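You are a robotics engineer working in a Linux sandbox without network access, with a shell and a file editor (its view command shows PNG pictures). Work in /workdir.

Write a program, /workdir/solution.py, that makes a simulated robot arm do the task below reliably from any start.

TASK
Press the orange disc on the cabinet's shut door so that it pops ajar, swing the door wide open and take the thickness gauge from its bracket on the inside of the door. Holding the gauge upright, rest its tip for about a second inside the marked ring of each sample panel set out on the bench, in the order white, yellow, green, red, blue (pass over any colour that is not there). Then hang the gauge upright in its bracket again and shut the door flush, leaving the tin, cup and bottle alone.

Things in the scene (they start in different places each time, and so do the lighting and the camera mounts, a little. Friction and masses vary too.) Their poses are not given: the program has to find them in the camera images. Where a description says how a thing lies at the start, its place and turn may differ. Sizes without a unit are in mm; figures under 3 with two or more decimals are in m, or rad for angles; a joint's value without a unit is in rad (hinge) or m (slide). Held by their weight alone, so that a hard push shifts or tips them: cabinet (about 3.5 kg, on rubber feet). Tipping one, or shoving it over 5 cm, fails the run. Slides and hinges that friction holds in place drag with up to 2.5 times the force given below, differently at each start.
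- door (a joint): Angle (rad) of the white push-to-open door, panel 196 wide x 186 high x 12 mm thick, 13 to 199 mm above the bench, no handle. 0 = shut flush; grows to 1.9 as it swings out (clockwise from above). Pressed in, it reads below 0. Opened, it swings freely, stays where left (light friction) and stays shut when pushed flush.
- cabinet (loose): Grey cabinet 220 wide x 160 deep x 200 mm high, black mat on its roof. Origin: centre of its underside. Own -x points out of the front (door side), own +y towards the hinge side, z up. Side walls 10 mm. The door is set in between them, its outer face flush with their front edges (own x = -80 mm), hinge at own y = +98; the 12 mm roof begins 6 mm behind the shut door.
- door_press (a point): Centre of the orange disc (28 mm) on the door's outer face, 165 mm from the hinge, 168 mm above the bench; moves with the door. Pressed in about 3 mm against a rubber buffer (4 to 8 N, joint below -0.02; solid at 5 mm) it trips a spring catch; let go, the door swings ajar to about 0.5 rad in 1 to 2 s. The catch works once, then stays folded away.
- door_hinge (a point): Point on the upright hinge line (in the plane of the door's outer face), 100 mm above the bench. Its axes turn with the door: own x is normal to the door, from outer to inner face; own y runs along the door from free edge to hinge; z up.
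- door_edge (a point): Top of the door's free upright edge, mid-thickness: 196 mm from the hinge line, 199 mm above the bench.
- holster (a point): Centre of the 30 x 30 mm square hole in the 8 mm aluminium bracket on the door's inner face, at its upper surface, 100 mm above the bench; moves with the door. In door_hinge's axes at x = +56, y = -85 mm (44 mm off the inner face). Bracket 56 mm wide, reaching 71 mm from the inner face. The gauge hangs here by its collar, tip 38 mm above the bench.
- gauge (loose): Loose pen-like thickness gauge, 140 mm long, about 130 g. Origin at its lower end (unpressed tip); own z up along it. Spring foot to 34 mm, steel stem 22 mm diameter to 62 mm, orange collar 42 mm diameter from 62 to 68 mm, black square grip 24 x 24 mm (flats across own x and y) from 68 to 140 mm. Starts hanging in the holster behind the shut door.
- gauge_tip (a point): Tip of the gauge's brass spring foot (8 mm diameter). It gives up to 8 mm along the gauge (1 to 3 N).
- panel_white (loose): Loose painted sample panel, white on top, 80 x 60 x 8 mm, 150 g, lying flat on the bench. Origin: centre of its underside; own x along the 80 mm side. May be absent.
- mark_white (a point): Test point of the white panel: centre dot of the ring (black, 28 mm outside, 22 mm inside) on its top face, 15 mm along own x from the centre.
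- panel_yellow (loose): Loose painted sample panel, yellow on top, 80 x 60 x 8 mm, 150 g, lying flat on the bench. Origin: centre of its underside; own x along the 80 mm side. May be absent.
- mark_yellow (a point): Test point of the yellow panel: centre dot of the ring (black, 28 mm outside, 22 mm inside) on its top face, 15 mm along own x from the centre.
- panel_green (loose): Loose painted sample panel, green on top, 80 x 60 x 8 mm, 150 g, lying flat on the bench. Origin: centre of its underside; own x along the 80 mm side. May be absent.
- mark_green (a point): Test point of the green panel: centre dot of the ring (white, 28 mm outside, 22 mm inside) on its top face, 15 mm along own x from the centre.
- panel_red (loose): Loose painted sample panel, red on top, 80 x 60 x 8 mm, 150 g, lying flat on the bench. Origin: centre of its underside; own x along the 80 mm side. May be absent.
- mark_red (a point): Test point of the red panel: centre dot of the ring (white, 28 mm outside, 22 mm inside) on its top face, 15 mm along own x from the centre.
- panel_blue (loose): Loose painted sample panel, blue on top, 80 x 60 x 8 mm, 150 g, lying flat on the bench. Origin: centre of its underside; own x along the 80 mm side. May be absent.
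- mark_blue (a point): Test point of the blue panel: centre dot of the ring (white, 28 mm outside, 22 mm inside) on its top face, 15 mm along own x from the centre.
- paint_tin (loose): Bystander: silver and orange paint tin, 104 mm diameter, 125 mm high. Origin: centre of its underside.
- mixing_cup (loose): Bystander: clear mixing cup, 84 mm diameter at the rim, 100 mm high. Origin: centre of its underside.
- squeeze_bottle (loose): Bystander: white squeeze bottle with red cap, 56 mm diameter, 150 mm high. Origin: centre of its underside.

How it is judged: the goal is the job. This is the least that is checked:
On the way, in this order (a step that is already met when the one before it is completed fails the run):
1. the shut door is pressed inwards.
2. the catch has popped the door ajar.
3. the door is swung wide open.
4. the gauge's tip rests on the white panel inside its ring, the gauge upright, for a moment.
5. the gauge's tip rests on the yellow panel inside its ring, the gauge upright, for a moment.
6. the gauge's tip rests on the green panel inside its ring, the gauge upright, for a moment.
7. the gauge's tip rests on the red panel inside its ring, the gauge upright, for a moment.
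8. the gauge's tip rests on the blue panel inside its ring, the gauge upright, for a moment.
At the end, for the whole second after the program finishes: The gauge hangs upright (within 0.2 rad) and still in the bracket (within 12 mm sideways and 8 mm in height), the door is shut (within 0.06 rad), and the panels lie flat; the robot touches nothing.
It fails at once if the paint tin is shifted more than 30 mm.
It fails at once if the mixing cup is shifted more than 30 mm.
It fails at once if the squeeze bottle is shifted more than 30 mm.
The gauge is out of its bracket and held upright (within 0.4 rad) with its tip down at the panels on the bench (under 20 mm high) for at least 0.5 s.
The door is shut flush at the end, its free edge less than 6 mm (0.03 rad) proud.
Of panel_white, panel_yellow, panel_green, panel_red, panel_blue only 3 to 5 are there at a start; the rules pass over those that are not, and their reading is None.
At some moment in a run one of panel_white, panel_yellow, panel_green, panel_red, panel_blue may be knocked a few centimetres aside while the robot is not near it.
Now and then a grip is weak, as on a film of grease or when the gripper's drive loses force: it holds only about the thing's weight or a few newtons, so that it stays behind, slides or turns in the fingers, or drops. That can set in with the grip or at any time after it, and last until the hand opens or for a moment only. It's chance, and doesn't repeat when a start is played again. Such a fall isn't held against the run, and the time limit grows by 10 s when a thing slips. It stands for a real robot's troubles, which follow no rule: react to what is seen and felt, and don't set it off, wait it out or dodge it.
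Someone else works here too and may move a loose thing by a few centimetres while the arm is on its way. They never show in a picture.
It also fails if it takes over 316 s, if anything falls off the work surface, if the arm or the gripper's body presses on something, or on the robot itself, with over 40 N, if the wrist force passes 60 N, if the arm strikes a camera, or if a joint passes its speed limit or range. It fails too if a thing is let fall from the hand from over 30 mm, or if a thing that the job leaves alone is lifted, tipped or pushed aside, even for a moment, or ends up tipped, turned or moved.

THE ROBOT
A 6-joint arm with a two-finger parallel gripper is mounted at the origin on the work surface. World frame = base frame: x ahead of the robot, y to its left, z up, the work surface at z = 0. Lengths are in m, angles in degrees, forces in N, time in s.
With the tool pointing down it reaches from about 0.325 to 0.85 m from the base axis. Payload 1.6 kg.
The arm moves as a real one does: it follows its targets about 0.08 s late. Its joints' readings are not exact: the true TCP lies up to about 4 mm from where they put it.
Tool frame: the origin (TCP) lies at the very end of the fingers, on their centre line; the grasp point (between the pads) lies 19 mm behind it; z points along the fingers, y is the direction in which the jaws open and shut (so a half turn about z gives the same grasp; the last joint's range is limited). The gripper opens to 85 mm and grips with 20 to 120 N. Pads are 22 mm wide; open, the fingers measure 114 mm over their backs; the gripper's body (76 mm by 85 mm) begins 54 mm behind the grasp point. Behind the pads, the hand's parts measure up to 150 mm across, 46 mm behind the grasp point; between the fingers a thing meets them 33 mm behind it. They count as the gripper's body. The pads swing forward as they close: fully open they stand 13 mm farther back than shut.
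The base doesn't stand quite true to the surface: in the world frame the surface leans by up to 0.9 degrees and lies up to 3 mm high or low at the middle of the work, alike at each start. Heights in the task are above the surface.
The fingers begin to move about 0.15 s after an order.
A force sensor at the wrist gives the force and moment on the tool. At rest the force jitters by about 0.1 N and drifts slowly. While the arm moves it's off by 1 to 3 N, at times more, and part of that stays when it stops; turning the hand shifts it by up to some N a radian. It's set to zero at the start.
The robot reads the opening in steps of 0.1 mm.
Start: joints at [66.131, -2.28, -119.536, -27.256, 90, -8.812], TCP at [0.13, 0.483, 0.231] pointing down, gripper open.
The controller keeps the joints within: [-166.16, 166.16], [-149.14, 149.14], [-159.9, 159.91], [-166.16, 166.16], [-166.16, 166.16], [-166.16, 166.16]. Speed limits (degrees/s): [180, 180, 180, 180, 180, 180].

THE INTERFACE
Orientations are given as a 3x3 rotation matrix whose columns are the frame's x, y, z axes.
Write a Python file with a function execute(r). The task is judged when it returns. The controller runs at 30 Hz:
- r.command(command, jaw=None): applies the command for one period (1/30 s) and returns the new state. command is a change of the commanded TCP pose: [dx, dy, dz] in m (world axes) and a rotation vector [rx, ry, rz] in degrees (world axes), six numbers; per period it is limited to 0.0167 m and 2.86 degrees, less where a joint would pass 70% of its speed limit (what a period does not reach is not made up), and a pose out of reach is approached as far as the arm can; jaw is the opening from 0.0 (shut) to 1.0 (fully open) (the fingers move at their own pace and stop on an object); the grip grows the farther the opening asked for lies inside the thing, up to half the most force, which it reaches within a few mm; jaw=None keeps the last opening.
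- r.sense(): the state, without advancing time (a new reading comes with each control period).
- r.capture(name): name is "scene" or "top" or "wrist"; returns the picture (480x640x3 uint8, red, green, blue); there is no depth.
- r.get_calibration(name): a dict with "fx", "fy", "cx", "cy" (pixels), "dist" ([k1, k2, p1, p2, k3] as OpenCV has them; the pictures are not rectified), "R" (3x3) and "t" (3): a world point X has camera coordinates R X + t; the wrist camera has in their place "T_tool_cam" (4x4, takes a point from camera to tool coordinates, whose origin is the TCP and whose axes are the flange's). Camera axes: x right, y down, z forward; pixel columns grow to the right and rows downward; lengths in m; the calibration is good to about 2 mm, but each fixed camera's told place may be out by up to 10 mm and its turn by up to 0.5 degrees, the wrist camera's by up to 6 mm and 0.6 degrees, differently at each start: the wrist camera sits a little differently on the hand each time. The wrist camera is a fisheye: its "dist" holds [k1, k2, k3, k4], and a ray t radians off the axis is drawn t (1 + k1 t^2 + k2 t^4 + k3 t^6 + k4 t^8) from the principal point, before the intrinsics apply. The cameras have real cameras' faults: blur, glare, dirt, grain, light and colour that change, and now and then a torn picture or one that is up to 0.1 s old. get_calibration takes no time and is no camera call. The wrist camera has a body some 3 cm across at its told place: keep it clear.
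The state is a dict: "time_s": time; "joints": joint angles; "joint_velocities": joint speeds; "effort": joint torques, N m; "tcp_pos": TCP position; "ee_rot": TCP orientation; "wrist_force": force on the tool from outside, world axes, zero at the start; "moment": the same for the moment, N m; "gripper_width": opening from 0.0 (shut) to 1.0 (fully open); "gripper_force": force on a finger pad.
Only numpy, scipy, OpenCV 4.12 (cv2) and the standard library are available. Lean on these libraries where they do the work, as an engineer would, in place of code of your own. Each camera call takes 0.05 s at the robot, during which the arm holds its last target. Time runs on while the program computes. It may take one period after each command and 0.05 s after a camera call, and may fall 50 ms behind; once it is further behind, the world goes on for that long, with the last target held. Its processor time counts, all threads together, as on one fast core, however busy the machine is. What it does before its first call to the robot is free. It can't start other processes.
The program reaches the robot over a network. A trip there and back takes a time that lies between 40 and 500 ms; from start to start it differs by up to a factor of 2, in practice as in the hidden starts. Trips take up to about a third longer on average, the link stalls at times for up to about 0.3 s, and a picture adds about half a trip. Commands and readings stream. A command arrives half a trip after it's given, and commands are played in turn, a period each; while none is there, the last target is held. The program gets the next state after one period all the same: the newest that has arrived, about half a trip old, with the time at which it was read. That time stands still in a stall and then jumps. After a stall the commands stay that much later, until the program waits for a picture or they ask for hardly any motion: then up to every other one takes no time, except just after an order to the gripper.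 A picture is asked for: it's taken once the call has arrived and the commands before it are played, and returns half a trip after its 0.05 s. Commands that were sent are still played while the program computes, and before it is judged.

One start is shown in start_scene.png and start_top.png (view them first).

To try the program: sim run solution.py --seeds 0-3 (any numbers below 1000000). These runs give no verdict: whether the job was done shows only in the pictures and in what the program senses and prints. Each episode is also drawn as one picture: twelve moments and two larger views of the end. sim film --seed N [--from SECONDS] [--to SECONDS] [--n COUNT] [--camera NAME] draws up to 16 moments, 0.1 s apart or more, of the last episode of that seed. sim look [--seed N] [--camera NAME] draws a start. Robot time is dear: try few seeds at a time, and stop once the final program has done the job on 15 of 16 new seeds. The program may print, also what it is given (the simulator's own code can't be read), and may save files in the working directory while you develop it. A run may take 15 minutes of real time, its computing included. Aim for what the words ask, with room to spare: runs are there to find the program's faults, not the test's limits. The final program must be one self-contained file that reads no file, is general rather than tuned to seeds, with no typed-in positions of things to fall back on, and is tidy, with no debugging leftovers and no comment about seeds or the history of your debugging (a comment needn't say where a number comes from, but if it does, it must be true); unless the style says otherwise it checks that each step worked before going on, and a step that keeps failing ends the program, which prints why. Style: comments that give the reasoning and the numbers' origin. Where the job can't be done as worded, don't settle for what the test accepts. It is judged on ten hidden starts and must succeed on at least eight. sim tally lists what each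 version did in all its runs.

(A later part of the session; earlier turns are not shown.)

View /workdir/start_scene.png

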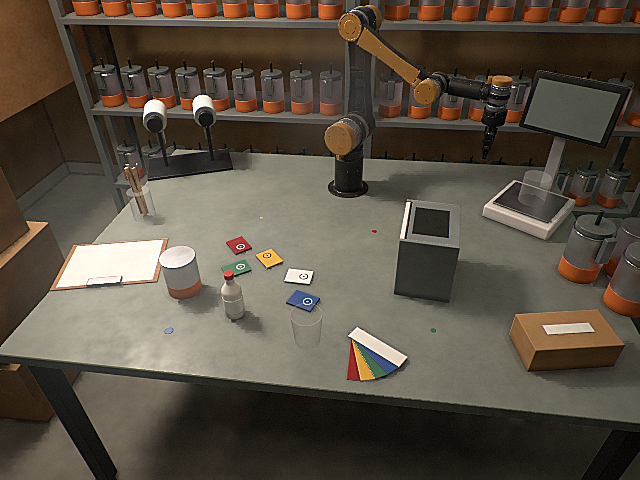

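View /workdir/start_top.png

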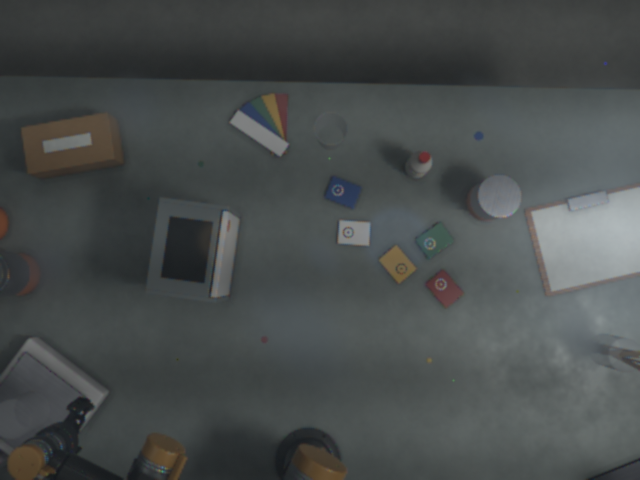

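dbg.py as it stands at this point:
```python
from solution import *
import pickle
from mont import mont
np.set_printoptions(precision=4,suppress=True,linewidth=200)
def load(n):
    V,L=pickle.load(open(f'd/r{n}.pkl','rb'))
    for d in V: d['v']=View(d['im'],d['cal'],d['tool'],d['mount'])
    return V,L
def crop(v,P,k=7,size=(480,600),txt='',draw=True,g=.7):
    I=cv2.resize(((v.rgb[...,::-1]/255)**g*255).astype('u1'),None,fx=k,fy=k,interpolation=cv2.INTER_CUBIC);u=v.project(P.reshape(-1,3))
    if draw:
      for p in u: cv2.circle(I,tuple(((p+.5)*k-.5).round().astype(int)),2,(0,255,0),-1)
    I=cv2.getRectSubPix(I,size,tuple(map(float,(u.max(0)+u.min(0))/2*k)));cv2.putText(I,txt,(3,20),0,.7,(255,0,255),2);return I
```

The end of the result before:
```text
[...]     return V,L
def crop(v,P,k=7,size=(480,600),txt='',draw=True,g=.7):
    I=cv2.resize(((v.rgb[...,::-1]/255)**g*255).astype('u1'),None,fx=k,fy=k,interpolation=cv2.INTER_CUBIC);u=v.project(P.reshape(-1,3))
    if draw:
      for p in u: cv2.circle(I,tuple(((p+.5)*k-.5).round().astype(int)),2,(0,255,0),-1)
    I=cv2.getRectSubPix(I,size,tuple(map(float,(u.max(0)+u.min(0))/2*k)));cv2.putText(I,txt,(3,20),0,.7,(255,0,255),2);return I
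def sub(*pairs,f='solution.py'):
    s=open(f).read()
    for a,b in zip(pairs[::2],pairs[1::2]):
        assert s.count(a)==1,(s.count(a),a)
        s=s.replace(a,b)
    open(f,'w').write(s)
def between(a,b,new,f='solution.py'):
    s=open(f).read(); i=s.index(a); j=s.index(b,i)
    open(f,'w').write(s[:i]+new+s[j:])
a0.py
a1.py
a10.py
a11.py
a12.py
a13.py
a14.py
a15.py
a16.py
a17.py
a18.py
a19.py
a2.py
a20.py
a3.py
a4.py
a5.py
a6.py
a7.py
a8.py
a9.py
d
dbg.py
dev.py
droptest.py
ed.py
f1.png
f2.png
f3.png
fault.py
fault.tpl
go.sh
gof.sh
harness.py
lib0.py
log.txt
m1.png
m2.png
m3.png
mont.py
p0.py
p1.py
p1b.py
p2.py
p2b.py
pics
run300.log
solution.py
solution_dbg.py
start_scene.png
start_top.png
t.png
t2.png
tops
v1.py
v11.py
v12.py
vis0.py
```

```bash
cd /workdir && ls tops d | head -80; cat harness.py; cat > q1.py <<'E'
from dbg import *
import glob
for f in sorted(glob.glob('d/r*.pkl'))[:1]:
    V,L=load(f[3:-4])
    for d in V:
        if d['tool'] is not None: print(np.array(d['cal']['T_tool_cam']));break
E
python3 q1.py; grep -l tops *.py
```

```bash
cd /workdir && sim film --seed 305 --from 56 --to 72 --n 8 --camera wrist
```

```text
d:
f.pkl
p0.pkl
p1.pkl
p2.pkl
r011664.pkl
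r015331.pkl
r113538.pkl
r249617.pkl
r426061.pkl
r509636.pkl
r513522.pkl
r527823.pkl
r566649.pkl
r622744.pkl
r624300.pkl
r829354.pkl
r830631.pkl
r877551.pkl
w1.png
w11.png
w2.png
w3.png
w8.png
w9.png

tops:
0.png
1.png
10.png
11.png
12.png
13.png
14.png
15.png
16.png
17.png
18.png
19.png
2.png
20.png
21.png
22.png
23.png
24.png
25.png
26.png
27.png
28.png
29.png
3.png
30.png
31.png
32.png
33.png
34.png
35.png
36.png
37.png
38.png
39.png
4.png
40.png
41.png
42.png
43.png
44.png
45.png
46.png
47.png
5.png
6.png
7.png
8.png
9.png

import pickle as _pk, sys as _sys, traceback as _tb, time as _time
_pt=[0];_views=[]; _log=[]
_look=Arm.look
def _l(self,camera='wrist'):
    v=_look(self,camera); j=_J[0]
    _views.append(dict(t=self.state['time_s'],who=_sys._getframe(1).f_code.co_name,im=v.rgb.astype('u1'),cal=v.calibration,tool=v.tool,mount=v.mount,
        cab=None if j.cabinet is None else j.cabinet.pose,angle=j.angle,grip=None if j.grip is None else dict(j.grip.__dict__),marks=dict(j.marks)))
    return v
Arm.look=_l
_step=Arm.step
def _s(self,*a,**k):
    _step(self,*a,**k); s=self.state
    if np.linalg.norm(s['wrist_force'])>13 and s['time_s']>_pt[0]+.25:
        _pt[0]=s['time_s'];print('FORCE',round(s['time_s'],1),np.round(s['wrist_force'],1),[f.name+str(f.lineno) for f in _tb.extract_stack()[-6:-2]])
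    _log.append(np.r_[s['time_s'],s['tcp_pos'],self.target,s['wrist_force'],s['gripper_width']*85,s['gripper_force'],s['joints']])
Arm.step=_s
_J=[];_init=Job.__init__
def _i(self,r): _J[:]=[self]; _init(self,r)
Job.__init__=_i
_exe=execute
def execute(r):
    _pt[0]=0;_views.clear();_log.clear()
    try: _exe(r)
    except Exception: print(_tb.format_exc())
    finally:
        n='d/r%06d.pkl'%int(abs(r.get_calibration('top')['t'][0])*1e8%1e6); L=np.array(_log)
        print('saved',n,'joints',L[:,12:].min(0).round(),L[:,12:].max(0).round()); _pk.dump((_views,L),open(n,'wb'))
[[-0.0005 -0.9556 -0.2948  0.0752]
 [ 1.     -0.0005  0.0001  0.0148]
 [-0.0002 -0.2948  0.9556 -0.1428]
 [ 0.      0.      0.      1.    ]]
a14.py
a17.py
a3.py
a4.py
a5.py
dev.py
solution.py
solution_dbg.py
v11.py
v12.py
```

```text
picture: /workdir/pics/part_18_305.png
```

View /workdir/pics/part_18_305.png

```bash
cd /workdir && head -30 a17.py; head -20 a14.py; sim tally | tail -20
```

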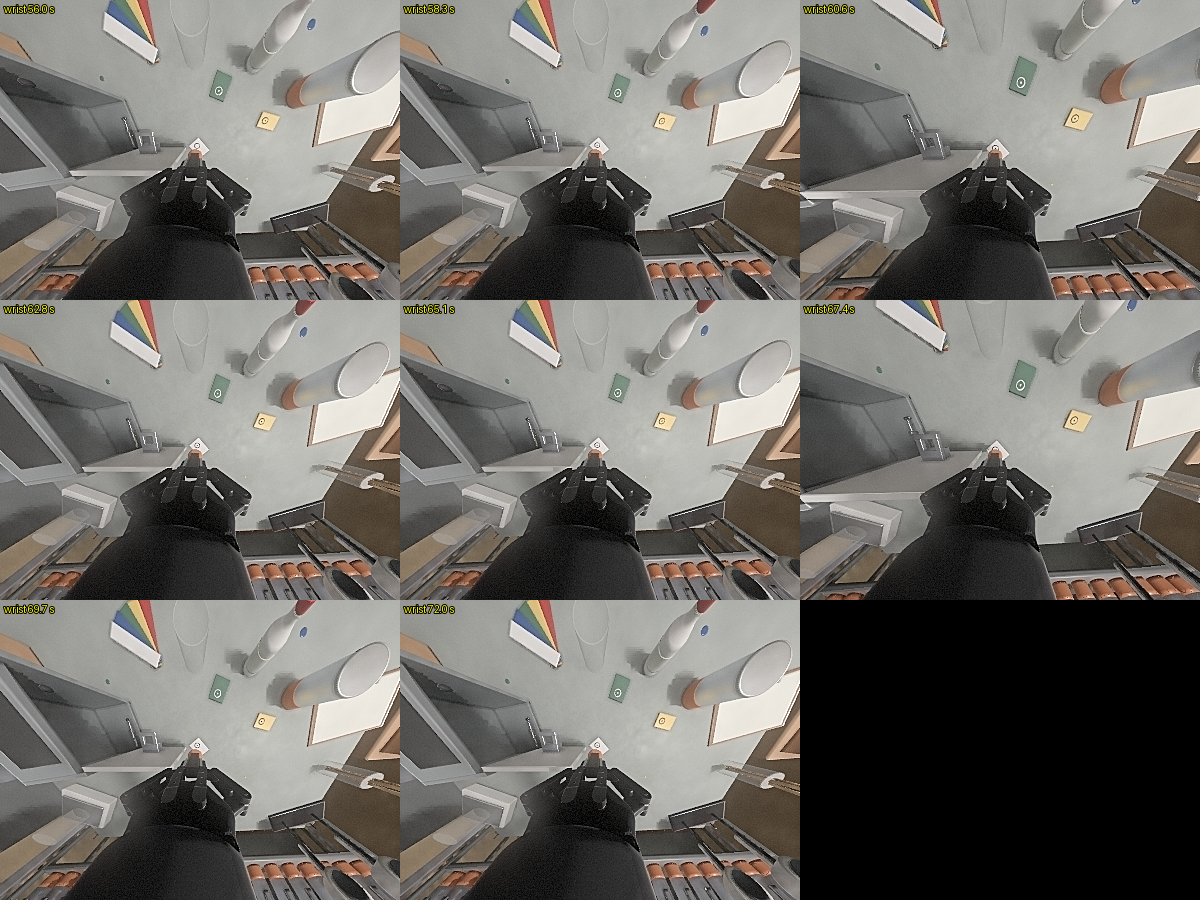

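```text
from dbg import *
import glob
cv2.setNumThreads(1)
cal,sh,log=pickle.load(open('d/p2.pkl','rb'))
print([''.join(sorted(k[0] for k in rings_from_top(View(cv2.imread(f'tops/{s}.png')[...,::-1],cal['top'])))) for s in range(48)])
for f in glob.glob('d/r*.pkl'):
    o=[]
    for d in load(f[3:9])[0]:
        if d['who']=='find_mark':
            c=min(d['marks'],key=lambda k:np.linalg.norm((d['marks'][k]-d['tool'][0])[:2]));R=find_rings(d['v'],d['marks'][c],.14,.001);p=pick_ring(R,c,d['marks'])
            o.append('%s:%s%s'%(c[0],''.join(r[0][0] for r in R),None if p is None else round(np.linalg.norm(p-d['marks'][c])*1e3)))
    print(f,*o)
from dbg import *
import glob,time
cv2.setNumThreads(1)
cal,sh,log=pickle.load(open('d/p2.pkl','rb'))
for s in range(48):
    v=View(cv2.imread(f'tops/{s}.png')[...,::-1],cal['top'])
    t=time.process_time();c=locate_cabinet(v,np.array([.55,0,.2]),.6,np.arange(0,np.pi,.1))
    R=find_rings(v,np.array([.55,0,.008]),.6,.002)
    print(s,c and (c.pose[[0,1,3]].round(2).tolist(),round(door_gap(v,c)),round(door_gap(v,Cabinet(c.pose-[0,0,0,np.pi,0,0])))),''.join(sorted(k[0] for k in R)),'%.2f'%min(a[0] for a in R.values()),round(time.process_time()-t,1),end=' | ' if s%2==0 else '\n')
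for f in sorted(glob.glob('d/r*.pkl')):
    V,L=load(f[3:9]);out=[];rs=[]
    for d in V:
        if d['who'] in('read_open_door','read_door','pop_door'):
            c=Cabinet(d['cab']);c=Cabinet(c.pose+[.03,-.02,0,.1,0,0]);n=locate_cabinet(d['v'],c.world(UP*ROOF),.15,c.yaw+span(.36,.06),c.pose[4:])
            out.append(None if n is None else '%.1f/%.2f'%(np.linalg.norm(n.origin-d['cab'][:3])*1e3,fit_mat([d['v']],[n],[.01,.01,1e-5,.1,1e-5,1e-5])[1]))
        if d['who']=='find_mark':
            R=find_rings(d['v'],np.r_[d['tool'][0][:2],.011],.14,.001)
            rs.append('%s%d'%min(((k[0],a[0]*100) for k,a in R.items()),key=lambda q:np.linalg.norm([a[1] for k,a in R.items() if k[0]==q[0]][0][:2]-d['tool'][0][:2])) if R else '-')
    print(f,*out,*rs)
versions 1-6: 8 runs
version 7, dev.py: 1 runs, on seeds 6; peak wrist force 30 N, highest fall 126 mm, largest shift of a thing to be left alone 2 mm
version 8, dev.py: 5 runs, on seeds 0,7-9,11; peak wrist force 13 N, highest fall 0 mm, largest shift of a thing to be left alone 0 mm
version 9, solution.py: 6 runs, on seeds 0,9,100-103; peak wrist force 13 N, highest fall 0 mm, largest shift of a thing to be left alone 0 mm
version 10, dev.py: 1 runs, on seeds 0; peak wrist force 13 N, highest fall 0 mm, largest shift of a thing to be left alone 0 mm
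version 11, solution.py: 17 runs, on seeds 0,200-215; peak wrist force 61 N, highest fall 0 mm, largest shift of a thing to be left alone 0 mm
version 12, dev.py: 1 runs, on seeds 214; peak wrist force 10 N, highest fall 0 mm, largest shift of a thing to be left alone 0 mm
version 13, dev.py: 1 runs, on seeds 20; peak wrist force 29 N, highest fall 422 mm, largest shift of a thing to be left alone 0 mm
version 14, dev.py: 1 runs, on seeds 21; peak wrist force 12 N, highest fall 181 mm, largest shift of a thing to be left alone 0 mm
version 15, dev.py: 1 runs, on seeds 20; peak wrist force 10 N, highest fall 184 mm, largest shift of a thing to be left alone 0 mm
version 16, dev.py: 1 runs, on seeds 20; peak wrist force 10 N, highest fall 181 mm, largest shift of a thing to be left alone 0 mm
version 17, dev.py: 1 runs, on seeds 22; peak wrist force 10 N, highest fall 94 mm, largest shift of a thing to be left alone 0 mm
version 18, solution.py as it stands: 8 runs, on seeds 300-307; peak wrist force 29 N, highest fall 0 mm, largest shift of a thing to be left alone 0 mm
```

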